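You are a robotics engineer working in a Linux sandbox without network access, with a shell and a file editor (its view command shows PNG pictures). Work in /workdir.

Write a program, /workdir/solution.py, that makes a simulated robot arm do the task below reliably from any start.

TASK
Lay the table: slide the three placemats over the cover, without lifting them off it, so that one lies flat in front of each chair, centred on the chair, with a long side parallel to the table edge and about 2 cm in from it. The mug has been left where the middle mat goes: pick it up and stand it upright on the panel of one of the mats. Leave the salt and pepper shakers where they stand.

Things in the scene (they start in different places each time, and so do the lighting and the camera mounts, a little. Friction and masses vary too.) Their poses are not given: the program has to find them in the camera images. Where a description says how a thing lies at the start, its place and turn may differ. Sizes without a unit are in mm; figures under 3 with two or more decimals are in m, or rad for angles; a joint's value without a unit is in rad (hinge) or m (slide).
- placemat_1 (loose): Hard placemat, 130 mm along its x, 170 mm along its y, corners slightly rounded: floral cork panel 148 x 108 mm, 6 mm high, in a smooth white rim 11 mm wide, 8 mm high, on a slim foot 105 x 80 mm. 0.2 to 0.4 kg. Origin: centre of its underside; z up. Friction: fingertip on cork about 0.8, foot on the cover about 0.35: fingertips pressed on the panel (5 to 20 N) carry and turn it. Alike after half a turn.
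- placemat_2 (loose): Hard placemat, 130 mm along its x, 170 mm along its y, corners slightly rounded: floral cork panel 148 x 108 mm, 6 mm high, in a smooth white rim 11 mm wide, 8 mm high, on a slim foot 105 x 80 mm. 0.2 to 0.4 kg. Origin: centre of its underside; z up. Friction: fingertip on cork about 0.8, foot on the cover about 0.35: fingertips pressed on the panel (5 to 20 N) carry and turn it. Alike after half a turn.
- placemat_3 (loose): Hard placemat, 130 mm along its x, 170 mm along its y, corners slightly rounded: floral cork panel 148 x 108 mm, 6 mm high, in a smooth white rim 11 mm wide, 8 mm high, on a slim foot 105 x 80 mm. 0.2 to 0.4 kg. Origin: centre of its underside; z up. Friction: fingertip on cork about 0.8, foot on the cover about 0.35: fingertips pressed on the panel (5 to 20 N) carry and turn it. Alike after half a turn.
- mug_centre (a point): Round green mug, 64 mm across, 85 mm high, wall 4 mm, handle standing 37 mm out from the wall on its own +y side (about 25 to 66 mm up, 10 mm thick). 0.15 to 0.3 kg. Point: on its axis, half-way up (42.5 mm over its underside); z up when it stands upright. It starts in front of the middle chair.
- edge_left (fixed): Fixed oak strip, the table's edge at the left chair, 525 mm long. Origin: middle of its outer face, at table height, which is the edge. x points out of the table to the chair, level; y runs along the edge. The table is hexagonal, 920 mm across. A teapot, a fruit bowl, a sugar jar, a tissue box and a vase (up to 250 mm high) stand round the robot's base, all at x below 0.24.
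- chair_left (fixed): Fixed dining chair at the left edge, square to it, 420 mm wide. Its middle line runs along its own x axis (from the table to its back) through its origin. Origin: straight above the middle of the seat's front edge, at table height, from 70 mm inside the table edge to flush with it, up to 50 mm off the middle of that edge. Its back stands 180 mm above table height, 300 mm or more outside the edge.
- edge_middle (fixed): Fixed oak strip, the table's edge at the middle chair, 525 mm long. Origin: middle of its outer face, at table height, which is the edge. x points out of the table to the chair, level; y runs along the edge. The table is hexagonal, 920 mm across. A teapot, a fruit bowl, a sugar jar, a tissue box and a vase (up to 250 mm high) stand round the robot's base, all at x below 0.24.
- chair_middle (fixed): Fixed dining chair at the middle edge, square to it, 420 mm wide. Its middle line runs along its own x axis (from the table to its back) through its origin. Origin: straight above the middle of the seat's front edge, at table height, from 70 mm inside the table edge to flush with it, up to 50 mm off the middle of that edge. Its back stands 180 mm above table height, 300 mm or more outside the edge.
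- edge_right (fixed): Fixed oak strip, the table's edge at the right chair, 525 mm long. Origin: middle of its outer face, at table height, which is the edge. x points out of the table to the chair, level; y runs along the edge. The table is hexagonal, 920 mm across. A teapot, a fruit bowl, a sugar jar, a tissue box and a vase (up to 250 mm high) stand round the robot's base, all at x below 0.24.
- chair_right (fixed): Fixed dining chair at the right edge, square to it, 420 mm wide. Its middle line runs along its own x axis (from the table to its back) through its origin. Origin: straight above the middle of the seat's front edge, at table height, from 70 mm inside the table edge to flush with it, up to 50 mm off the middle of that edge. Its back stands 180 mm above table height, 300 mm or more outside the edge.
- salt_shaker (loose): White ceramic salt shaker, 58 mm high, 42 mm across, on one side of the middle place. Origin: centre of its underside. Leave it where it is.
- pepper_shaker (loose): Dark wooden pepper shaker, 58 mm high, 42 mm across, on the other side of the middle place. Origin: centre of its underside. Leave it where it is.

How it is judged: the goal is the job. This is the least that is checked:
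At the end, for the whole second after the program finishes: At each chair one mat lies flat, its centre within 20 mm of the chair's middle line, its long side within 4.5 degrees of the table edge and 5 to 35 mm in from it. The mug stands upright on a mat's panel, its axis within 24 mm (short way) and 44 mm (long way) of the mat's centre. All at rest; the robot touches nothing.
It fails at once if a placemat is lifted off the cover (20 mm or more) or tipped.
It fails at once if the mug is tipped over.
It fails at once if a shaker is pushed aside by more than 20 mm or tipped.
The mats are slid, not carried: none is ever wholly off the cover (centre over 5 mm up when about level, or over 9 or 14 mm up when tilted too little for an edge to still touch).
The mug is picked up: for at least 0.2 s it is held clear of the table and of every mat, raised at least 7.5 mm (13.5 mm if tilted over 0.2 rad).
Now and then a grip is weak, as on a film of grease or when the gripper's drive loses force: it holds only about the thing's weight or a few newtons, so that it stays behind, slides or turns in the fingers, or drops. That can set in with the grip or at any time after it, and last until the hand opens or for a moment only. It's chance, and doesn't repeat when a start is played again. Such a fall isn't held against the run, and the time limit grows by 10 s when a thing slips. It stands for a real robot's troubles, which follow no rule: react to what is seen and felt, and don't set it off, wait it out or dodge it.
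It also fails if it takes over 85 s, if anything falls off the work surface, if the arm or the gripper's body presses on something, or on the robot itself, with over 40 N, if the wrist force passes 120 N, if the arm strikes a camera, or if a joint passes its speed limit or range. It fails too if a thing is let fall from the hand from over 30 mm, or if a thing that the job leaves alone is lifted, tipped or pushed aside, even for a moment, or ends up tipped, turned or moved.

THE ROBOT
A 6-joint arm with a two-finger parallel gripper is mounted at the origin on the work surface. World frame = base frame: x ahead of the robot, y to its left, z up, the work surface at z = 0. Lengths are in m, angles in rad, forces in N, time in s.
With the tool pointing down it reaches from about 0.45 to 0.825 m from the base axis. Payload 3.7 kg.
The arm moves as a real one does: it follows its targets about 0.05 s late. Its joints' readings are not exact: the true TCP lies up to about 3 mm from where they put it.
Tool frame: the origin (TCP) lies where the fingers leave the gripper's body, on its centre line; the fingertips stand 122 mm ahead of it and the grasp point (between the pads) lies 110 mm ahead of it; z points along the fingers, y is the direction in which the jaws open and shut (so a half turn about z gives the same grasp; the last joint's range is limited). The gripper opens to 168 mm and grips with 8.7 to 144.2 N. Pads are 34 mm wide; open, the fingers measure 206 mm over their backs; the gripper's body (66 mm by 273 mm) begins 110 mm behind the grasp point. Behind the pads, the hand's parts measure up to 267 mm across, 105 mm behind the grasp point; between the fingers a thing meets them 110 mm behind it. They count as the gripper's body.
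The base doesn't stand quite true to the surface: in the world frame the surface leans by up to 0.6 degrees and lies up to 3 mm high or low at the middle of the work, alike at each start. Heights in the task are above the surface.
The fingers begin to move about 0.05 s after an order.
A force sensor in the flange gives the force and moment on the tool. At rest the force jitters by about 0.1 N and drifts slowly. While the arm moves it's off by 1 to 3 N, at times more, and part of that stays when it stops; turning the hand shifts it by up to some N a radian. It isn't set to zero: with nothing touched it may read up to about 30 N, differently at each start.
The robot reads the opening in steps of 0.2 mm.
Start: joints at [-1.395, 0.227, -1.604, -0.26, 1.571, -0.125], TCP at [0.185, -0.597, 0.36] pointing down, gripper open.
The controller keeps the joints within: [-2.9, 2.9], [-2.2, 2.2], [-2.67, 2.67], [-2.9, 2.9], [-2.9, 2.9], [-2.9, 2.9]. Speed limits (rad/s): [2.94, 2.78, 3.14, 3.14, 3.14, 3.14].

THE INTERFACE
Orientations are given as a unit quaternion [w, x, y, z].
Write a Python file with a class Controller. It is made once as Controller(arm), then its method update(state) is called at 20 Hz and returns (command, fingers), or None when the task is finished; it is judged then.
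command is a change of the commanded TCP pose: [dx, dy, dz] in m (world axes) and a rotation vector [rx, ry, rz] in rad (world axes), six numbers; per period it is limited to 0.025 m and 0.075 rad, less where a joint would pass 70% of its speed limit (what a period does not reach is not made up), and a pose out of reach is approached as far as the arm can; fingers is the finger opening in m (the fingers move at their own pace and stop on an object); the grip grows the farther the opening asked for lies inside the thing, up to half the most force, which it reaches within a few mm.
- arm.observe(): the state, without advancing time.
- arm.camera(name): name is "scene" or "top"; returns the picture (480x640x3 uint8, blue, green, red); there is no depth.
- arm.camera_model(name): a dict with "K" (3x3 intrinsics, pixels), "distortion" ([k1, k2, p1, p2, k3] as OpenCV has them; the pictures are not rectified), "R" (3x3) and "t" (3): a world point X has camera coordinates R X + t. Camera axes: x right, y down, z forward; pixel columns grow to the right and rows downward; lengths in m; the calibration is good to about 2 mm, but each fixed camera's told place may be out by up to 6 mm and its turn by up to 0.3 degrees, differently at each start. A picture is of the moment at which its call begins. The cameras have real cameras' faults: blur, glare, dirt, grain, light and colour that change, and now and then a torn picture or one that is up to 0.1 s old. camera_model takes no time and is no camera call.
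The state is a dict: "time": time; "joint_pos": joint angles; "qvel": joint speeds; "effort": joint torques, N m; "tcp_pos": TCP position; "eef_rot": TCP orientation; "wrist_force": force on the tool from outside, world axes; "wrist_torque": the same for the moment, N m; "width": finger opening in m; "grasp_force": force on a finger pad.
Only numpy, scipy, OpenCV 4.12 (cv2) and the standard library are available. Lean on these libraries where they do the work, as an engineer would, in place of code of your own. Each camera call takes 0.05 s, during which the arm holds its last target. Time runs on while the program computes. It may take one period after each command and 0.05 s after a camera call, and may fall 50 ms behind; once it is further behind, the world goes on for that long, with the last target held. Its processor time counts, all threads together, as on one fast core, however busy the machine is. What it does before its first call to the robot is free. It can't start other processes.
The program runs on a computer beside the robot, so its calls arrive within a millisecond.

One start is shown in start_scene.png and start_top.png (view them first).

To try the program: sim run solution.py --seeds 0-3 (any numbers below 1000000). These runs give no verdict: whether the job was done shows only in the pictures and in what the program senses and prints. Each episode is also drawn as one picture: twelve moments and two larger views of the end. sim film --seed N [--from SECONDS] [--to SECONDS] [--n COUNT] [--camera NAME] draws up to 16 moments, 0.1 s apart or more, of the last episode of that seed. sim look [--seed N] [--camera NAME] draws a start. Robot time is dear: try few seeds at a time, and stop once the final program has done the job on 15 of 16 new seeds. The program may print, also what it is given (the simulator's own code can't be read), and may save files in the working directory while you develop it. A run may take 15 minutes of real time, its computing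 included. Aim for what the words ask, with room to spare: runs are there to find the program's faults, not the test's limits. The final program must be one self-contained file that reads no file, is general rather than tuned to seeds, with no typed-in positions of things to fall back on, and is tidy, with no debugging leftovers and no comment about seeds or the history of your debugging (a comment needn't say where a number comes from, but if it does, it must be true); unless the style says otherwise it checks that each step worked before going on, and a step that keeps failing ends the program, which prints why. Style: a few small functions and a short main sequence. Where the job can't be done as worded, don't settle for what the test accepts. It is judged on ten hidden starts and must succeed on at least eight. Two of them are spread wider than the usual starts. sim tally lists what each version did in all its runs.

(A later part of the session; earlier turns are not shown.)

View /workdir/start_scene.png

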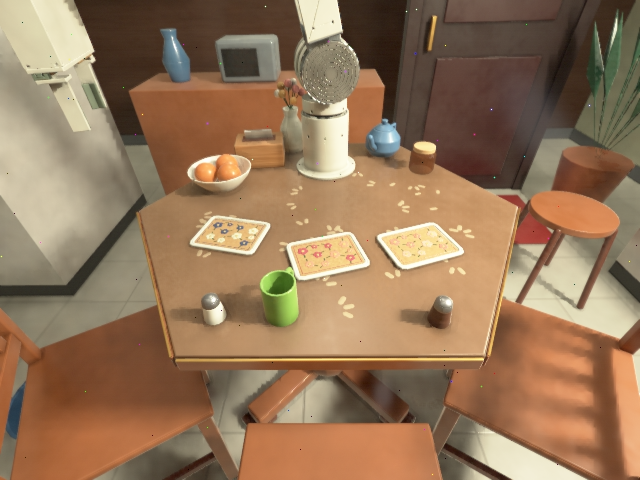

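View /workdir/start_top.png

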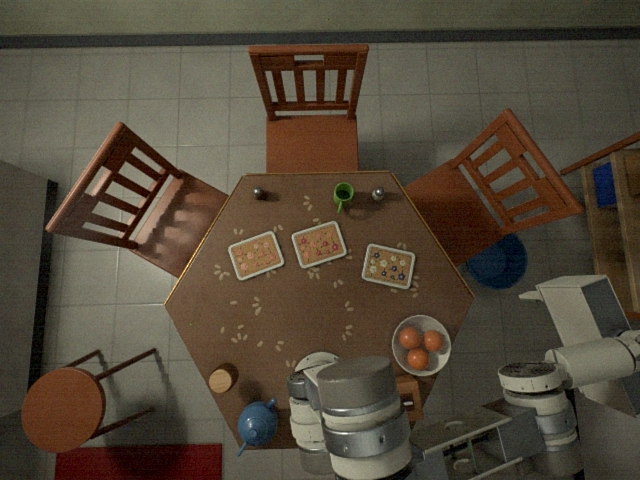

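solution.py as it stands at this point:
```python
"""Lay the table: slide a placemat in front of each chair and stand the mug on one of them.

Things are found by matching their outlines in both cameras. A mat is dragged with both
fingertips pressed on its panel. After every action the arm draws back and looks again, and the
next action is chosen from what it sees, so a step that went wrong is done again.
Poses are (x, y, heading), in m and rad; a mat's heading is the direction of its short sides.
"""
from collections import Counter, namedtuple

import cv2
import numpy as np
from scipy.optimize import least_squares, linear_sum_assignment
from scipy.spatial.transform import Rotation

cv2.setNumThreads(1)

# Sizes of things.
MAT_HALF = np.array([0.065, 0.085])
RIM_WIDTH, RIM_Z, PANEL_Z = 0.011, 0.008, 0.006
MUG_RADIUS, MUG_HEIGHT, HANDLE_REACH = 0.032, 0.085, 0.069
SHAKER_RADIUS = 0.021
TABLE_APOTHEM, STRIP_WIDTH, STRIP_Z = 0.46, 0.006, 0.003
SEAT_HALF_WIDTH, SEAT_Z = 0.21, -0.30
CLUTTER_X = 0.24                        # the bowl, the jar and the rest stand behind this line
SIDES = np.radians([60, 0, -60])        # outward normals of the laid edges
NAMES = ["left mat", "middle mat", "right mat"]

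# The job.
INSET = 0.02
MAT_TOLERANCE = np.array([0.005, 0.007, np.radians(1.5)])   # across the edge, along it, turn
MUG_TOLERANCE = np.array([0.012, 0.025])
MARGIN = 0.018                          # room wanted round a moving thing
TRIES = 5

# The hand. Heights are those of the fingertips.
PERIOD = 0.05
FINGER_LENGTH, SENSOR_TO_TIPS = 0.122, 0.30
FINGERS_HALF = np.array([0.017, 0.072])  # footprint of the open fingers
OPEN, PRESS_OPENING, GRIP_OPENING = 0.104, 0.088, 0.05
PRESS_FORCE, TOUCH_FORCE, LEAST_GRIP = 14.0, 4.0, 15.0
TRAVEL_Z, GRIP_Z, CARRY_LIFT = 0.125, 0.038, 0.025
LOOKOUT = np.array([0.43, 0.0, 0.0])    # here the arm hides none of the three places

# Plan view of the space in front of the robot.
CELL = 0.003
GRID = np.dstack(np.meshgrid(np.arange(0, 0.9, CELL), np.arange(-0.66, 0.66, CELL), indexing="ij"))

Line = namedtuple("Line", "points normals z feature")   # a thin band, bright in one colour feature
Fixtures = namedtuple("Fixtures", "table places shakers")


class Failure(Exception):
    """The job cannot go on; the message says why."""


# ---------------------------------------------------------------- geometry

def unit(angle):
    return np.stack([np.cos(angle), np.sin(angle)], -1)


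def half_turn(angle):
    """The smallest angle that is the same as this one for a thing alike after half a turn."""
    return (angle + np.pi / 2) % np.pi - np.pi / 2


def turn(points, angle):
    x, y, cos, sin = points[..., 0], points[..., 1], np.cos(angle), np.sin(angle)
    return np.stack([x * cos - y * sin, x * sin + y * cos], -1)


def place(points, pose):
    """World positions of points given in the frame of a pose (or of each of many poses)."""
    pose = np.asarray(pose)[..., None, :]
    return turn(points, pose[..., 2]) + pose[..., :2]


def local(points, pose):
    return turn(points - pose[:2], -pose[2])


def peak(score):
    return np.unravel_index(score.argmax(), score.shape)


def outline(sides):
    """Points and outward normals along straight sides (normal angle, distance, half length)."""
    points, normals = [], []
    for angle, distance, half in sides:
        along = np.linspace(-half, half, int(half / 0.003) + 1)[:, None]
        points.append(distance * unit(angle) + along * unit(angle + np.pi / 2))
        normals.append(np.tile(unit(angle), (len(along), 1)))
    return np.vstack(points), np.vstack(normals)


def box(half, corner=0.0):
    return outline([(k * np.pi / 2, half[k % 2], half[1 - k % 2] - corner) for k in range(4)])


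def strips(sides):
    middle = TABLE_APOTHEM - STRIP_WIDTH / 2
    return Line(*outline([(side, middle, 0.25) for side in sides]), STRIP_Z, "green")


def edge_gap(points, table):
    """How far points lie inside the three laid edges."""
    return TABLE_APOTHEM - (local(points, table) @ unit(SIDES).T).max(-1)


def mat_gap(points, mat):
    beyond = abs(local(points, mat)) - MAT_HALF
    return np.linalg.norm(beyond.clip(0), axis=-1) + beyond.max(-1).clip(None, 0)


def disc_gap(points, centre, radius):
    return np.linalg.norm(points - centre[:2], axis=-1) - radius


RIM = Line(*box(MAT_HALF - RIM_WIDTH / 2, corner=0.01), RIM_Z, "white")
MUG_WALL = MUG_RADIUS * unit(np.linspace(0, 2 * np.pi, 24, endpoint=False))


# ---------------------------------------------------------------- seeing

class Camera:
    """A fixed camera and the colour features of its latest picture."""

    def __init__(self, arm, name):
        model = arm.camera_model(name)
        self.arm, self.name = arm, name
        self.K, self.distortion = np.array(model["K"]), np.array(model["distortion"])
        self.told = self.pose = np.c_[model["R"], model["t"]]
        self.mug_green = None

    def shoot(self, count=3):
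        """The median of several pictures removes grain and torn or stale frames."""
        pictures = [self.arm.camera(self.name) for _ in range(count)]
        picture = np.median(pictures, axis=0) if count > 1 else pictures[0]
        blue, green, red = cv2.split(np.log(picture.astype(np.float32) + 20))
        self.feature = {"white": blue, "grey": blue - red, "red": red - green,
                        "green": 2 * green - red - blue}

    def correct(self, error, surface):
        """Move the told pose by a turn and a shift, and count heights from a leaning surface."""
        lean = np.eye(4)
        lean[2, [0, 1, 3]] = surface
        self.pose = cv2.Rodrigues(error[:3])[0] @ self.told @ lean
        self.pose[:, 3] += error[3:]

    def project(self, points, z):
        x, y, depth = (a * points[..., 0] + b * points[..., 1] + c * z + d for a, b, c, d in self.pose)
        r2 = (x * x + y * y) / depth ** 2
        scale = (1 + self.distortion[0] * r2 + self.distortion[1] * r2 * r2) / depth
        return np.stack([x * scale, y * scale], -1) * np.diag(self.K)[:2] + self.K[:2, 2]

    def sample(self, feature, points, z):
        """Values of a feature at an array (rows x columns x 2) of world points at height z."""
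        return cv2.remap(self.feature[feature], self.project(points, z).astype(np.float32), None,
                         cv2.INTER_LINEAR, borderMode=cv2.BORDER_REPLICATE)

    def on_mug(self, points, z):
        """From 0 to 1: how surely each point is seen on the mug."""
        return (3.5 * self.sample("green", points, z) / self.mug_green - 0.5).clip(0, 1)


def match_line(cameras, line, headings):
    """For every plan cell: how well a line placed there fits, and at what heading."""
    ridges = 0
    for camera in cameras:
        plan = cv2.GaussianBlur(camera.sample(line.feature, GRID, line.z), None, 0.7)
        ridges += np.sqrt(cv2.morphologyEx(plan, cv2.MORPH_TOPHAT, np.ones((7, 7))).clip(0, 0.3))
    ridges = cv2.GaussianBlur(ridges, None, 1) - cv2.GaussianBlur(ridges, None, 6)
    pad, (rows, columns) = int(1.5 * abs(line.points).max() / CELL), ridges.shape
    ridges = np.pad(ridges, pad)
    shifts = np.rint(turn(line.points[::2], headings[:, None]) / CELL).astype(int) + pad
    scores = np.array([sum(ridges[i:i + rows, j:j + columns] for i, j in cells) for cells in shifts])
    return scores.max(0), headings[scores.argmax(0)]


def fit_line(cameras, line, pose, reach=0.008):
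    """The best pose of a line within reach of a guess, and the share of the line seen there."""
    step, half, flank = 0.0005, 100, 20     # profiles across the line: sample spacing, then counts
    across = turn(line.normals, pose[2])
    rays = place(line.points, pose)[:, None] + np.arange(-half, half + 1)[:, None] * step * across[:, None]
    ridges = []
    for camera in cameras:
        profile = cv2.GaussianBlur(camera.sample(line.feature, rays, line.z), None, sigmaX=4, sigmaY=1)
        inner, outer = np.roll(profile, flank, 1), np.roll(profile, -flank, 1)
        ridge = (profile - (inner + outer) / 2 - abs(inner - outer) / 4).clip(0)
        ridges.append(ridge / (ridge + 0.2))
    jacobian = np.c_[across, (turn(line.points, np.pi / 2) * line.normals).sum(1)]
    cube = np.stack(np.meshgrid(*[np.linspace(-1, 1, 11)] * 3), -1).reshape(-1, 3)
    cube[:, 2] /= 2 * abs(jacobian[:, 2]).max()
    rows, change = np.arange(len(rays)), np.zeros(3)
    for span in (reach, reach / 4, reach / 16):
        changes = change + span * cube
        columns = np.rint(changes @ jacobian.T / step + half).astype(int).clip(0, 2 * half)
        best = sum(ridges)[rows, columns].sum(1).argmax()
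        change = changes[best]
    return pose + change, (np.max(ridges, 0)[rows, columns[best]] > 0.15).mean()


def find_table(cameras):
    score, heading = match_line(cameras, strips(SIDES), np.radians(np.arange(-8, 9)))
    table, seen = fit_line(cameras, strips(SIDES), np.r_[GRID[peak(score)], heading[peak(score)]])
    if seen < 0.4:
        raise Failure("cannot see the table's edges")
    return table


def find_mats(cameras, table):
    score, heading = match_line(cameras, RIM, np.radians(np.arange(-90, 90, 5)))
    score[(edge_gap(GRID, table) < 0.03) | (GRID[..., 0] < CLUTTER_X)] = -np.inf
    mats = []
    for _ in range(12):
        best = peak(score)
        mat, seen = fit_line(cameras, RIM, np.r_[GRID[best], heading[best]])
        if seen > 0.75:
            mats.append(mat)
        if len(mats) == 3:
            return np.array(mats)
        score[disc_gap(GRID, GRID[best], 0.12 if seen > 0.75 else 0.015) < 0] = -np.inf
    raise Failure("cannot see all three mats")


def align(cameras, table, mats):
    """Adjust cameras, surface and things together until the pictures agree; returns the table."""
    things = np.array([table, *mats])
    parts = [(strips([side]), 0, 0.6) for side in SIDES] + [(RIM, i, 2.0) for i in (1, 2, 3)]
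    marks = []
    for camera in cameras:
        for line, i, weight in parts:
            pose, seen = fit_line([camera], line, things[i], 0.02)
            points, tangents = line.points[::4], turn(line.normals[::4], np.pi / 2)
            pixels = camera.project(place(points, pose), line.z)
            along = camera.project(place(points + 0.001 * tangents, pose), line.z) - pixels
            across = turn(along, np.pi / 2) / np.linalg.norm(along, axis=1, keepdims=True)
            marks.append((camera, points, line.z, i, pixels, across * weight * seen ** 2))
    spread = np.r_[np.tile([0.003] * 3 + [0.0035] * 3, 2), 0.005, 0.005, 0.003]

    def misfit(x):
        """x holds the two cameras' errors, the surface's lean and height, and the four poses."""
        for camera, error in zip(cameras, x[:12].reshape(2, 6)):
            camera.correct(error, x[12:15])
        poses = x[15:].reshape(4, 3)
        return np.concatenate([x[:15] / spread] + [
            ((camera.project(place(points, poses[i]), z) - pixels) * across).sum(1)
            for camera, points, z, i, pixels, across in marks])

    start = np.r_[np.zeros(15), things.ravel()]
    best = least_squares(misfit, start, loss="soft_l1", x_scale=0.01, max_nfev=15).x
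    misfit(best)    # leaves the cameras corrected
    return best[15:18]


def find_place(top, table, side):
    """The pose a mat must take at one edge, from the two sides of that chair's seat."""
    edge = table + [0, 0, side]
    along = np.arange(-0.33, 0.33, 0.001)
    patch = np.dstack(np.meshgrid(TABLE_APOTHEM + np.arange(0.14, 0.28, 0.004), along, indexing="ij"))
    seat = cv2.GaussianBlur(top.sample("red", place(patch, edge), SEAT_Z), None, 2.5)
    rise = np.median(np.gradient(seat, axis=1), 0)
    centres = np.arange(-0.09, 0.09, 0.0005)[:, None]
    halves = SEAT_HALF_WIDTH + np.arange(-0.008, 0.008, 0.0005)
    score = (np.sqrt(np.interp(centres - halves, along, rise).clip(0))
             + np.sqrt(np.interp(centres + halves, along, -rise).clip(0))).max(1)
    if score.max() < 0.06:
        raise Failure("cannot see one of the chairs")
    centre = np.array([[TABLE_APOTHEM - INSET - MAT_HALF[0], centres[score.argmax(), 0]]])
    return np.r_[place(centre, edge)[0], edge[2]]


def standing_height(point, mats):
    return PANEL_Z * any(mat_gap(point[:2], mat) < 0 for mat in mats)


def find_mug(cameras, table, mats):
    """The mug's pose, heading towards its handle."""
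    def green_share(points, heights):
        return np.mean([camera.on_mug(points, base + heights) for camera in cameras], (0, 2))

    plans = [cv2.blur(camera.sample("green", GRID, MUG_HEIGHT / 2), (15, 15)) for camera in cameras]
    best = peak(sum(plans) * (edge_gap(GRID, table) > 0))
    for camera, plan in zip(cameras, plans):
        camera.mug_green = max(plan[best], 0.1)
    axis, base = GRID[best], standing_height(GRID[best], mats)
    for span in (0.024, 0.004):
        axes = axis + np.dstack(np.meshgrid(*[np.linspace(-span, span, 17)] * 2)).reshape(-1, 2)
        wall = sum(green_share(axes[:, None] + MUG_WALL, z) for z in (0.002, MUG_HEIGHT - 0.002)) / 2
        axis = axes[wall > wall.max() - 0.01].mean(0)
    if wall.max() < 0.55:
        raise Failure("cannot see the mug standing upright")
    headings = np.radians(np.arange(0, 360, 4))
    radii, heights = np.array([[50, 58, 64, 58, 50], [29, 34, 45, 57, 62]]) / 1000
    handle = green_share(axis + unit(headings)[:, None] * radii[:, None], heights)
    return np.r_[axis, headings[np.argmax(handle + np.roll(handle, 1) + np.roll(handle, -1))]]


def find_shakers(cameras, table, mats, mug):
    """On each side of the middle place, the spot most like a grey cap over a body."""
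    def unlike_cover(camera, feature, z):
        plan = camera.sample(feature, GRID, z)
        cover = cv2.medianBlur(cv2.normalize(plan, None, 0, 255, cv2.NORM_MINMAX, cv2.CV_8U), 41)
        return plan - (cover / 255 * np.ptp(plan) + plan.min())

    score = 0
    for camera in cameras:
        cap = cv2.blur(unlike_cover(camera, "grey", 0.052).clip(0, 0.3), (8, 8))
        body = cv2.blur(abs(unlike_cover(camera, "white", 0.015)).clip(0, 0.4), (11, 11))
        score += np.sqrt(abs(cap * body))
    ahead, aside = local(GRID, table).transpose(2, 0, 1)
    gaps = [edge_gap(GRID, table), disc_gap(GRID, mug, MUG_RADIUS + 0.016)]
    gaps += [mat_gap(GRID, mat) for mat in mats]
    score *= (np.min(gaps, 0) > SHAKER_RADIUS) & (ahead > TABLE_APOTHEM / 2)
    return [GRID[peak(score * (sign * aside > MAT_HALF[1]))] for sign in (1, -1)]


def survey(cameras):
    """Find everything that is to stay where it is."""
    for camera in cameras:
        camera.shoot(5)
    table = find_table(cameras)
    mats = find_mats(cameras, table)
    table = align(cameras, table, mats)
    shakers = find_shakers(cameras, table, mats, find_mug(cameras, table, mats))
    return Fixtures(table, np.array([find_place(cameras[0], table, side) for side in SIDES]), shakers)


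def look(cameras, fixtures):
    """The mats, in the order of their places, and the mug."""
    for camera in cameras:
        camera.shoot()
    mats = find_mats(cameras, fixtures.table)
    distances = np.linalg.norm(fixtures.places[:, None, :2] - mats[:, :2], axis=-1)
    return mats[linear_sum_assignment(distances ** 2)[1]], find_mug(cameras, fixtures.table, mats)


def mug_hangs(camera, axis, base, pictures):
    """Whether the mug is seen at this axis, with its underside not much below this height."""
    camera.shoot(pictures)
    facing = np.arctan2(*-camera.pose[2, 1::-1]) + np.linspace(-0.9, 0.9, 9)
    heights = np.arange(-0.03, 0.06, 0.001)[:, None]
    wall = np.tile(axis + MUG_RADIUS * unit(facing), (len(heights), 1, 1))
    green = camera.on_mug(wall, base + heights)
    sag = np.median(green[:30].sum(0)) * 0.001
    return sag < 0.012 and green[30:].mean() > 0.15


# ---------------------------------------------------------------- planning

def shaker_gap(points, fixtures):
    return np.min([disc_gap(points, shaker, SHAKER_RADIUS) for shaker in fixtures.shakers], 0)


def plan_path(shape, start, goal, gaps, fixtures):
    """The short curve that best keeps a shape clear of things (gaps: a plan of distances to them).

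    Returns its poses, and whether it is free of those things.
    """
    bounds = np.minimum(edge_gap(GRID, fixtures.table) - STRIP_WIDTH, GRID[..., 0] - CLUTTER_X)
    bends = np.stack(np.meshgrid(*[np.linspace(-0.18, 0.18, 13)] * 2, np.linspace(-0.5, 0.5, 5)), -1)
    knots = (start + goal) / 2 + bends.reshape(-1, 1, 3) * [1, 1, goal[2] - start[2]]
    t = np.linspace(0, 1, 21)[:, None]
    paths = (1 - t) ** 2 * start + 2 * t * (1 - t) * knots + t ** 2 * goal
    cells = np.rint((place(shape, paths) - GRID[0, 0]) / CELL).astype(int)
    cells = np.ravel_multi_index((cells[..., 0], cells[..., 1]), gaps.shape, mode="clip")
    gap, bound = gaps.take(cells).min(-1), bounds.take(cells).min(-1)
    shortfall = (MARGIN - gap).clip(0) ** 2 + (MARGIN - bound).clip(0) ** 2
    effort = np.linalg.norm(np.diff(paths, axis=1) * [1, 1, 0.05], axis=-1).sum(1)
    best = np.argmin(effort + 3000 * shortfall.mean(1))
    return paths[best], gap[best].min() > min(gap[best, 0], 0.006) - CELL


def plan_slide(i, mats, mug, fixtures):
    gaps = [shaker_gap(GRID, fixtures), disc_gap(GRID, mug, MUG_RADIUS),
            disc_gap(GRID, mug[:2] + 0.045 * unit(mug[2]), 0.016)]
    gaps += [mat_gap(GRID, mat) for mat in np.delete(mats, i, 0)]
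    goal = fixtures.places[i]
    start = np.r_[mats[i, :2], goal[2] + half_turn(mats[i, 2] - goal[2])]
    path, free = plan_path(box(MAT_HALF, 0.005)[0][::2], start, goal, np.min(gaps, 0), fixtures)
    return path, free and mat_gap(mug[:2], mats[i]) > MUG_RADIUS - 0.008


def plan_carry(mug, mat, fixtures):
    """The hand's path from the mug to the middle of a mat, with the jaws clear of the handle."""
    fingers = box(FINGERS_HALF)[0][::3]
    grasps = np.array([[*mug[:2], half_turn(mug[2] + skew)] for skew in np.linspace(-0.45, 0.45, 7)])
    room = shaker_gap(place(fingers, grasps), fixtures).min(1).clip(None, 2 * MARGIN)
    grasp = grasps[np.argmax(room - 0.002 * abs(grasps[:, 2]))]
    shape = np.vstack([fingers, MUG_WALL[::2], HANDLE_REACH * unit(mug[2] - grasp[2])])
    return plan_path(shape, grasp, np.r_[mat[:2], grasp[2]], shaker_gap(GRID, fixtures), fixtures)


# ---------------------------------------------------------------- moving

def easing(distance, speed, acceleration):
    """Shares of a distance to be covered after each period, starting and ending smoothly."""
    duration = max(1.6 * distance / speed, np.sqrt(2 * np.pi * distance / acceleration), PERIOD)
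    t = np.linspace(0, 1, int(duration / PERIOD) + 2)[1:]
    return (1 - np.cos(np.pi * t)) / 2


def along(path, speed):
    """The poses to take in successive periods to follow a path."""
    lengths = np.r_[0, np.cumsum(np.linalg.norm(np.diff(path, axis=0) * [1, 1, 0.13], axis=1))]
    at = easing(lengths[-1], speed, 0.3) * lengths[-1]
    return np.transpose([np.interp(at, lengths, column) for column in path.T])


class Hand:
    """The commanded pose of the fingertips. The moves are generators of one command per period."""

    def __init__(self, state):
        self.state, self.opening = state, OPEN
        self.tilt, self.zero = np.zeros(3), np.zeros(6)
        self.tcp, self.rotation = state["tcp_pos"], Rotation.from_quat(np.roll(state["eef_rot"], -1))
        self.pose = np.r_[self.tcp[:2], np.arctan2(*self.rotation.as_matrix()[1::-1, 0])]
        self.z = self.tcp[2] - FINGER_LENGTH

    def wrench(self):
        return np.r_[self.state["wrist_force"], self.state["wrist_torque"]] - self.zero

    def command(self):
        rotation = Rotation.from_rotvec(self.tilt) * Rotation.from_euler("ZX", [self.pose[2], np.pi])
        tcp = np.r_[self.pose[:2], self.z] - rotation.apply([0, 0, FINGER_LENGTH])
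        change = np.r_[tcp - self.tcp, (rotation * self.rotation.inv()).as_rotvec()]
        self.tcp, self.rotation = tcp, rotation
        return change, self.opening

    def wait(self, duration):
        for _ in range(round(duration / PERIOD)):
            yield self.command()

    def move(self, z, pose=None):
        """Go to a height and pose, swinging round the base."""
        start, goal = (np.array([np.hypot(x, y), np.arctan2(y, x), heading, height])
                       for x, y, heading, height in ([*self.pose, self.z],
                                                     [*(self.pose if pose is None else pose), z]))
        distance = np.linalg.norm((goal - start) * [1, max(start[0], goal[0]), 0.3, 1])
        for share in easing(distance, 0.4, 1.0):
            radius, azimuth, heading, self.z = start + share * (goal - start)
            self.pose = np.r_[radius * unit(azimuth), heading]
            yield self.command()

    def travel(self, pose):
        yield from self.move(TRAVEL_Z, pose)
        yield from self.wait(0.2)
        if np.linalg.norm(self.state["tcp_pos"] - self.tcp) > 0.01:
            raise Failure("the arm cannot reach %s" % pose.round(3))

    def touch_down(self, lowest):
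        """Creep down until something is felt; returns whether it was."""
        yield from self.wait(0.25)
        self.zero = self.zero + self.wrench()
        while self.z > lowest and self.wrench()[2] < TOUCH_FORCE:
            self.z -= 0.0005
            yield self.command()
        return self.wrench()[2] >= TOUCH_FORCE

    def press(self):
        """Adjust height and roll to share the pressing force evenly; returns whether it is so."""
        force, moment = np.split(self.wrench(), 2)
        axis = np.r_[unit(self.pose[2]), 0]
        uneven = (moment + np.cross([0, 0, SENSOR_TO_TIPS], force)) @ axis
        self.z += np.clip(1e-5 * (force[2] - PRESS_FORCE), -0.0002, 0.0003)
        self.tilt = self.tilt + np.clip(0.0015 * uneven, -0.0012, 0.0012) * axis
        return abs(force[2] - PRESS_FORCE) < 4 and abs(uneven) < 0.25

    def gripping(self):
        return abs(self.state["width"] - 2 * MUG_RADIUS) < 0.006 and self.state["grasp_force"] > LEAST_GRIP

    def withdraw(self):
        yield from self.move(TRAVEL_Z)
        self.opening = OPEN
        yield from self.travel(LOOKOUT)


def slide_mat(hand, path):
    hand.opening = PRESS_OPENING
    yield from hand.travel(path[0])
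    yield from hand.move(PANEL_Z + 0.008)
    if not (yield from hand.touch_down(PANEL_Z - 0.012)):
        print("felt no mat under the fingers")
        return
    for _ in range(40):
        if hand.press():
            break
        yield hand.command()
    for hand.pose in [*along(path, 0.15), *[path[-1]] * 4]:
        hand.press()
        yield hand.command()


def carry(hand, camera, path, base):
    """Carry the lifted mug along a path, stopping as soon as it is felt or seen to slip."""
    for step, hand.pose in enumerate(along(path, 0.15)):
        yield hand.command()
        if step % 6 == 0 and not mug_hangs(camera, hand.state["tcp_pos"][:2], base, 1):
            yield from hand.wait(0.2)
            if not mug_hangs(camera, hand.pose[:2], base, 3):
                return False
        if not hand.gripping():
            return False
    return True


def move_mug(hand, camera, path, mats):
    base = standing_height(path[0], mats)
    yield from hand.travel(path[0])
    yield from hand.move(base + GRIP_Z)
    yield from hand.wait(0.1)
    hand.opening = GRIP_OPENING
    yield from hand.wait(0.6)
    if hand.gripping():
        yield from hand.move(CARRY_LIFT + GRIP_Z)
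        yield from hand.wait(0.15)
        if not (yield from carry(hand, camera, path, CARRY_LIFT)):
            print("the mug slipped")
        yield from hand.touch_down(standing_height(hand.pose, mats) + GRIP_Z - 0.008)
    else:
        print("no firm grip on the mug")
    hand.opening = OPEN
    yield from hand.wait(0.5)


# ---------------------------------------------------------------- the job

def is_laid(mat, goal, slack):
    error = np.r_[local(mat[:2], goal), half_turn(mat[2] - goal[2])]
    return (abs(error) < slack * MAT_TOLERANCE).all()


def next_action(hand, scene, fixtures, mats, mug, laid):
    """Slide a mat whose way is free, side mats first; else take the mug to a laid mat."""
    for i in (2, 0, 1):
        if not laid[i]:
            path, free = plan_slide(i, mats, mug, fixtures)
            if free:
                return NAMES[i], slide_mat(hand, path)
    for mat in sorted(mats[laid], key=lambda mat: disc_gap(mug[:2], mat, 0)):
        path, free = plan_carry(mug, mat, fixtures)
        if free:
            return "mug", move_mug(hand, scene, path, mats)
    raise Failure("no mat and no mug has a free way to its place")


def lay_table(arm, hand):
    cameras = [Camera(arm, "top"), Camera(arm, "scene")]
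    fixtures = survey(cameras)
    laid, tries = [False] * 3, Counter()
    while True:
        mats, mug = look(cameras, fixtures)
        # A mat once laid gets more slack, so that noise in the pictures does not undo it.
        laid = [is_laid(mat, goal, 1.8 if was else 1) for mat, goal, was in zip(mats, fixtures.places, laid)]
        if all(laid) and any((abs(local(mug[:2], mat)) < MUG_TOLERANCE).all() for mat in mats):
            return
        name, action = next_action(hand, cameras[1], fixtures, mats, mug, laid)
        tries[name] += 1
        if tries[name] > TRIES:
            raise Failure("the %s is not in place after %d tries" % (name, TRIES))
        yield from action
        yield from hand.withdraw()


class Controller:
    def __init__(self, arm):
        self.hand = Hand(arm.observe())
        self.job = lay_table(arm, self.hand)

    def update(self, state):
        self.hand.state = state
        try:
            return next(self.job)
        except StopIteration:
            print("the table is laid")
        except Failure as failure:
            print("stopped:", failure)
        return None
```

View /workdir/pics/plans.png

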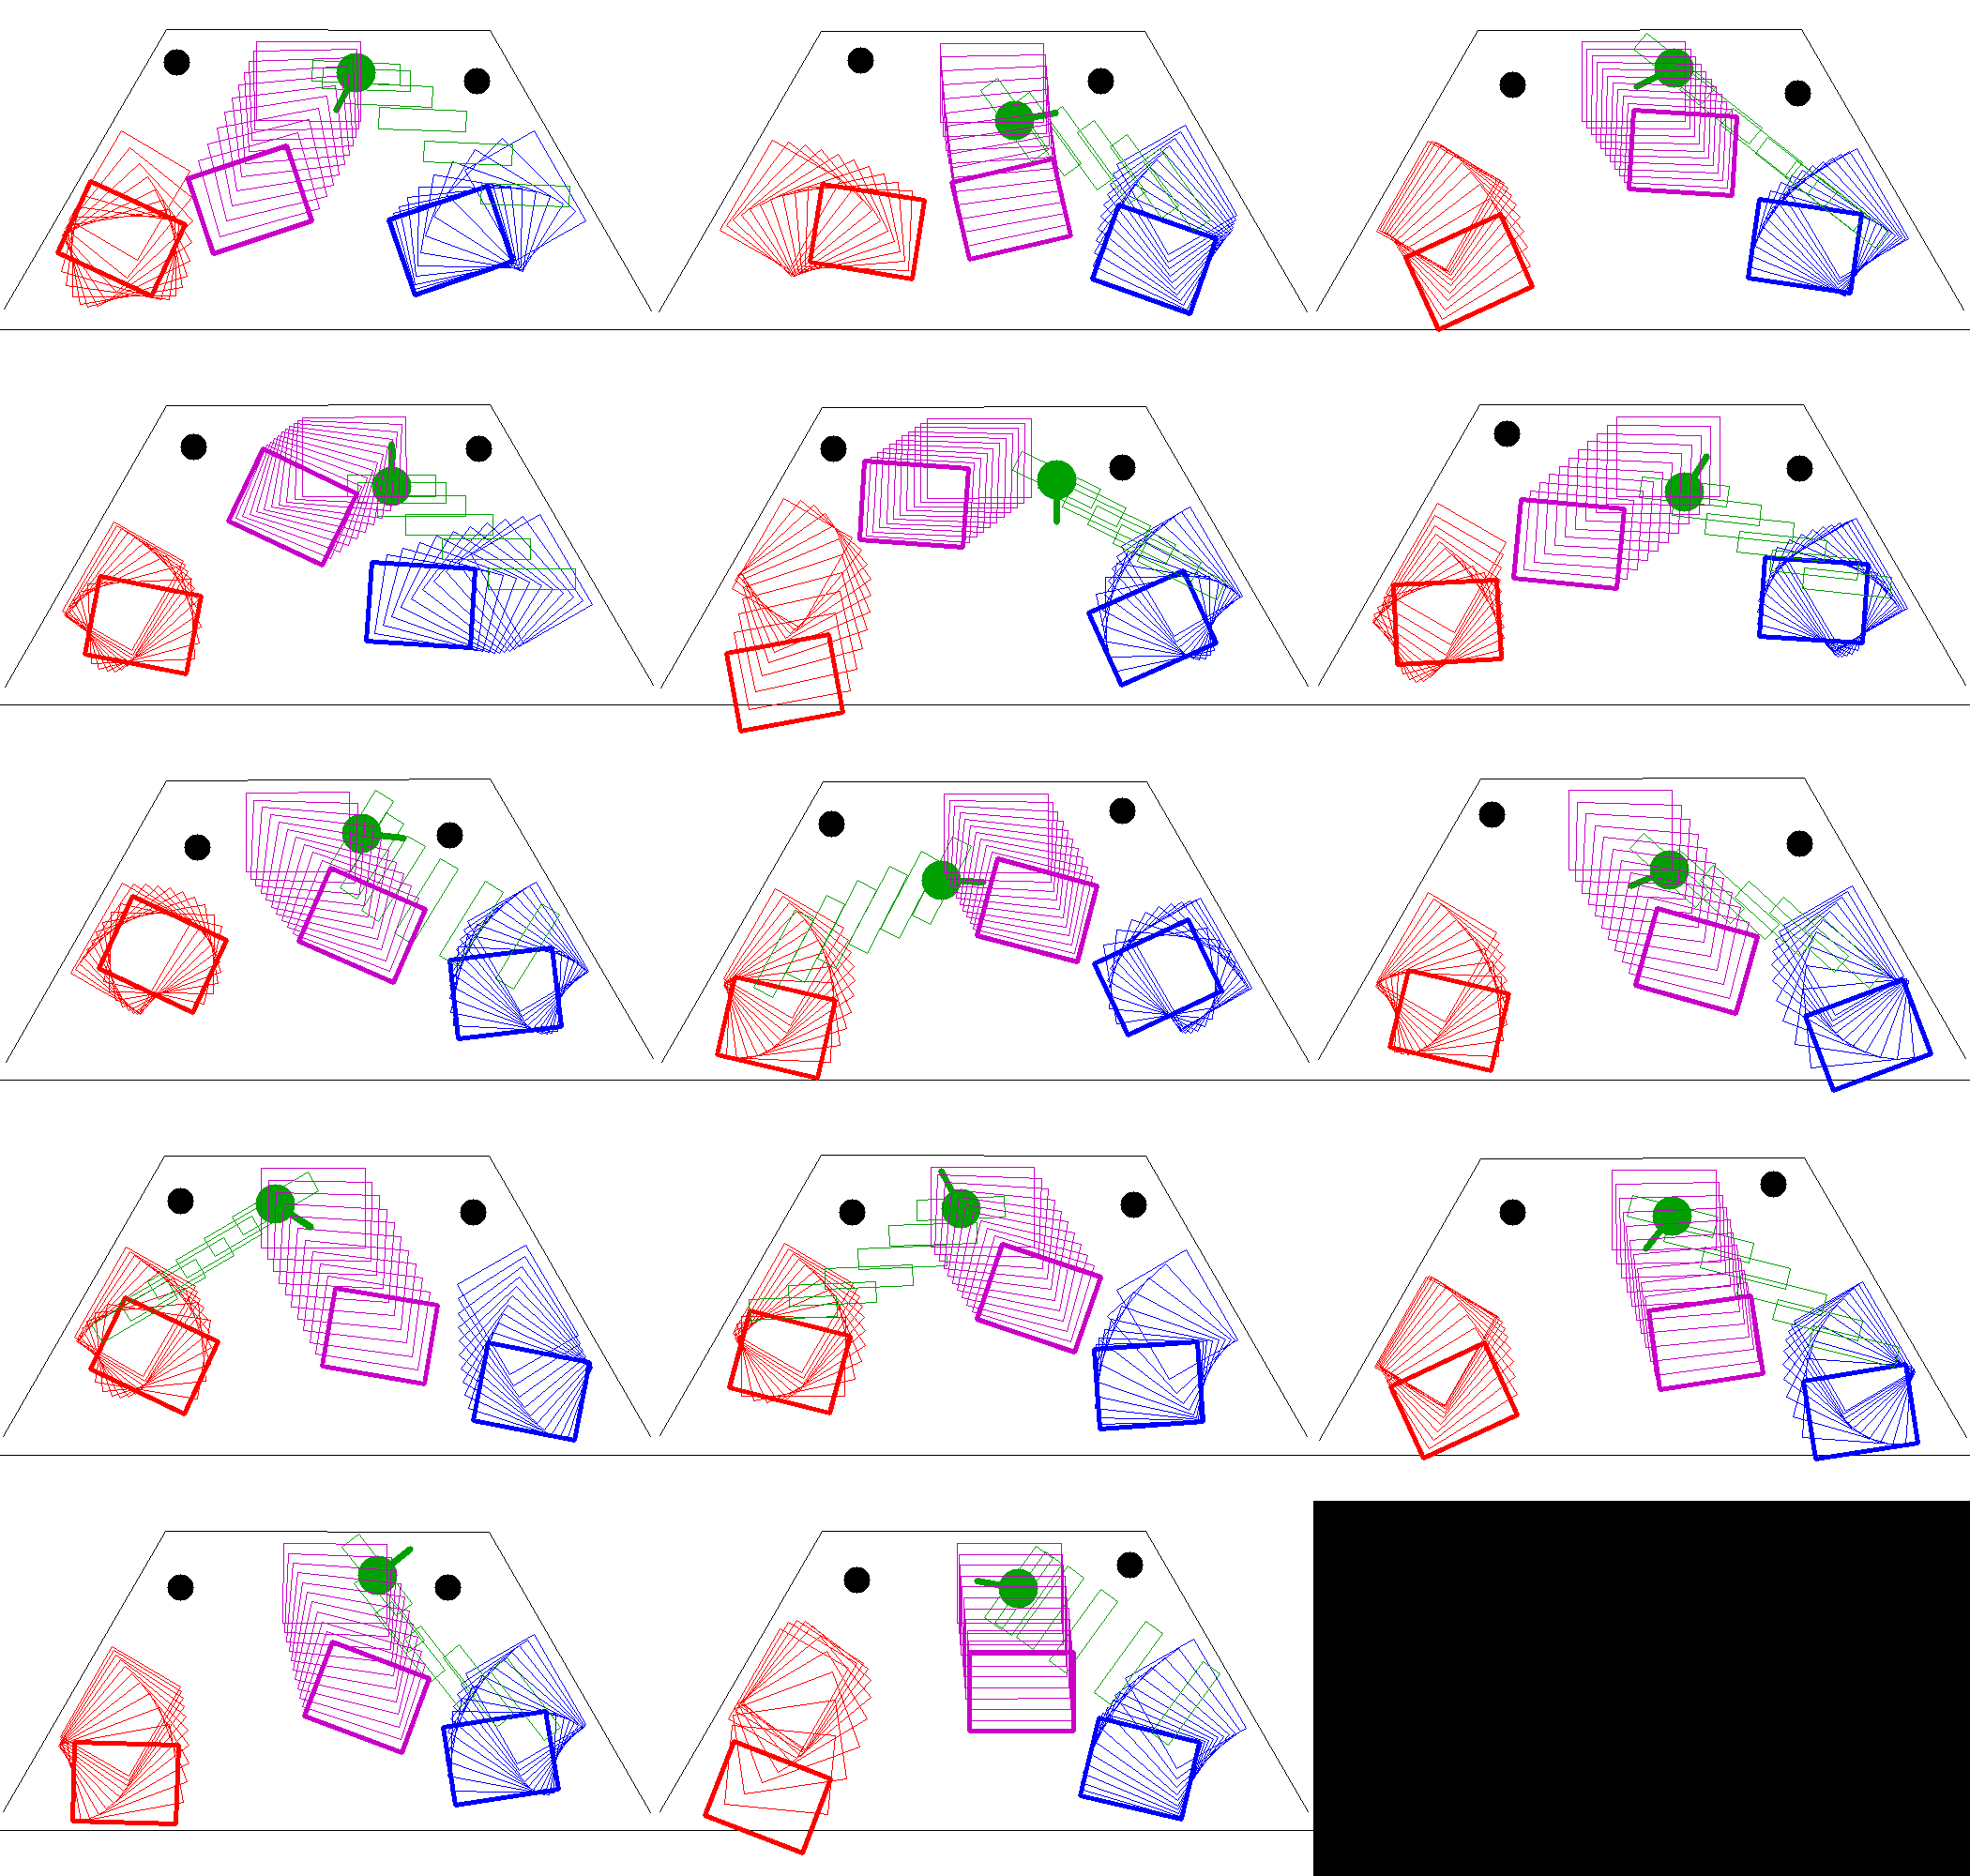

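```bash
cd /workdir; sed -i 's/ | (GRID\[..., 0\] < CLUTTER_X)\] = -np.inf/ | (GRID[..., 0] < CLUTTER_X - MAT_HALF[0])] = -np.inf/' solution.py; cat solution.py dbg_tail.py > dbg.py; time sim run dbg.py --seeds 3-4
```

```text
seed 3: ran (57.05 s, 1.65 s of it while the program computed)
  peaks (forces smoothed over 0.04 s; joint_speed as a share of its limit): {'wrist_N': 26.74, 'joint_speed': 0.34}
  printed:
    id 71564
    0.0 [-60.4  39.2 -71.1] [-81.4 101.3 -25.8] [-178.4   54.2   55.9] mug [ 101.5 -131.6] 0.0
       -> right mat
         touch True 1.0 tilt [0. 0. 0.]
    12.8 [-60.7  39.2 -71.2] [-81.7 101.3 -26. ] [-5.9  4.7  1.2] mug [ 102.  -131.1] 0.0
       -> right mat
         touch True -0.0 tilt [-13.7   7.7   0. ]
    22.5 [-60.7  39.2 -71.2] [-81.6 101.3 -25.9] [-0.8  0.7  1.2] mug [ 101.8 -131.3] 0.0
       -> left mat
         touch True 2.5 tilt [-13.3   7.2   0. ]
    34.2 [-4.3 -1.9 -1. ] [-81.6 101.3 -25.8] [-0.8  0.7  1.2] mug [ 101.8 -131.4] 0.0
       -> mug
    (1: 2 0.89) (1: 3 0.89) (1: 3 0.88) (1: 4 0.88) (1: 5 0.86) (1: 5 0.85) (1: 5 0.89) (1: 5 0.92) (1: 5 0.93) (1: 5 0.94)      touch True 45.0 tilt [-3.9  5.5  0. ]
    46.6 [-4.3 -1.9 -1. ] [-81.6 101.3 -25.8] [-0.4  0.7  1.2] mug [-0.8  4.6] 0.0
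       -> middle mat
         touch True -0.0 tilt [-3.9  5.5  0. ]
    55.2 [-4.3 -1.9 -1. ] [ 0.7  0.2 -0.4] [-0.4  0.7  1.2] mug [-0.7  4.6] 0.0
    the table is laid
seed 4: ran (55.96 s, 1.76 s of it while the program computed)
  peaks (forces smoothed over 0.04 s; joint_speed as a share of its limit): {'wrist_N': 38.05, 'joint_speed': 0.34}
  printed:
    id 177481
    0.0 [-87.5 177.4 -49.7] [-75.1 106.9  -4.3] [-88.6 -55.9  84.2] mug [  57.  -230.6] 180.0
       -> right mat
         touch True 0.5 tilt [0. 0. 0.]
    13.0 [-87.4 177.5 -49.6] [-75.2 106.8  -4.2] [-22.4  -0.1  16.2] mug [  56.9 -230.4] 180.0
       -> right mat
         touch True -0.0 tilt [-1.5  3.   0. ]
    22.6 [-87.4 177.5 -49.6] [-75.3 107.   -4.5] [-1.1 -0.5  1.3] mug [  57.8 -230.4] 180.0
       -> left mat
         touch True 2.5 tilt [-7.   9.4  0. ]
    34.2 [-0.3 -0.4 -0.6] [-75.2 107.3  -4.4] [-1.1 -0.5  1.3] mug [  57.6 -230.7] 180.0
       -> middle mat
         touch True -0.0 tilt [-6.9 10.   0. ]
    43.3 [-0.3 -0.4 -0.6] [0.5 1.6 0.7] [-1.2 -0.5  1.2] mug [ -37.6 -128.2] 180.0
       -> mug
    (1: 0 0.87) (1: 1 0.87) (1: 1 0.91) (1: 1 0.96) (1: 1 0.95) (1: 0 0.95)      touch True 44.5 tilt [-5.6 10.1  0. ]
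    54.1 [-0.3 -0.4 -0.6] [0.4 1.5 0.6] [-1.2 -0.5  1.2] mug [0.3 0.9] 184.0
    the table is laid
seed 3 drawn, picture: /workdir/pics/film_17_3.png
seed 4 drawn, picture: /workdir/pics/film_17_4.png
2 run

real	1m29.047s
user	0m0.060s
sys	0m0.008s
```

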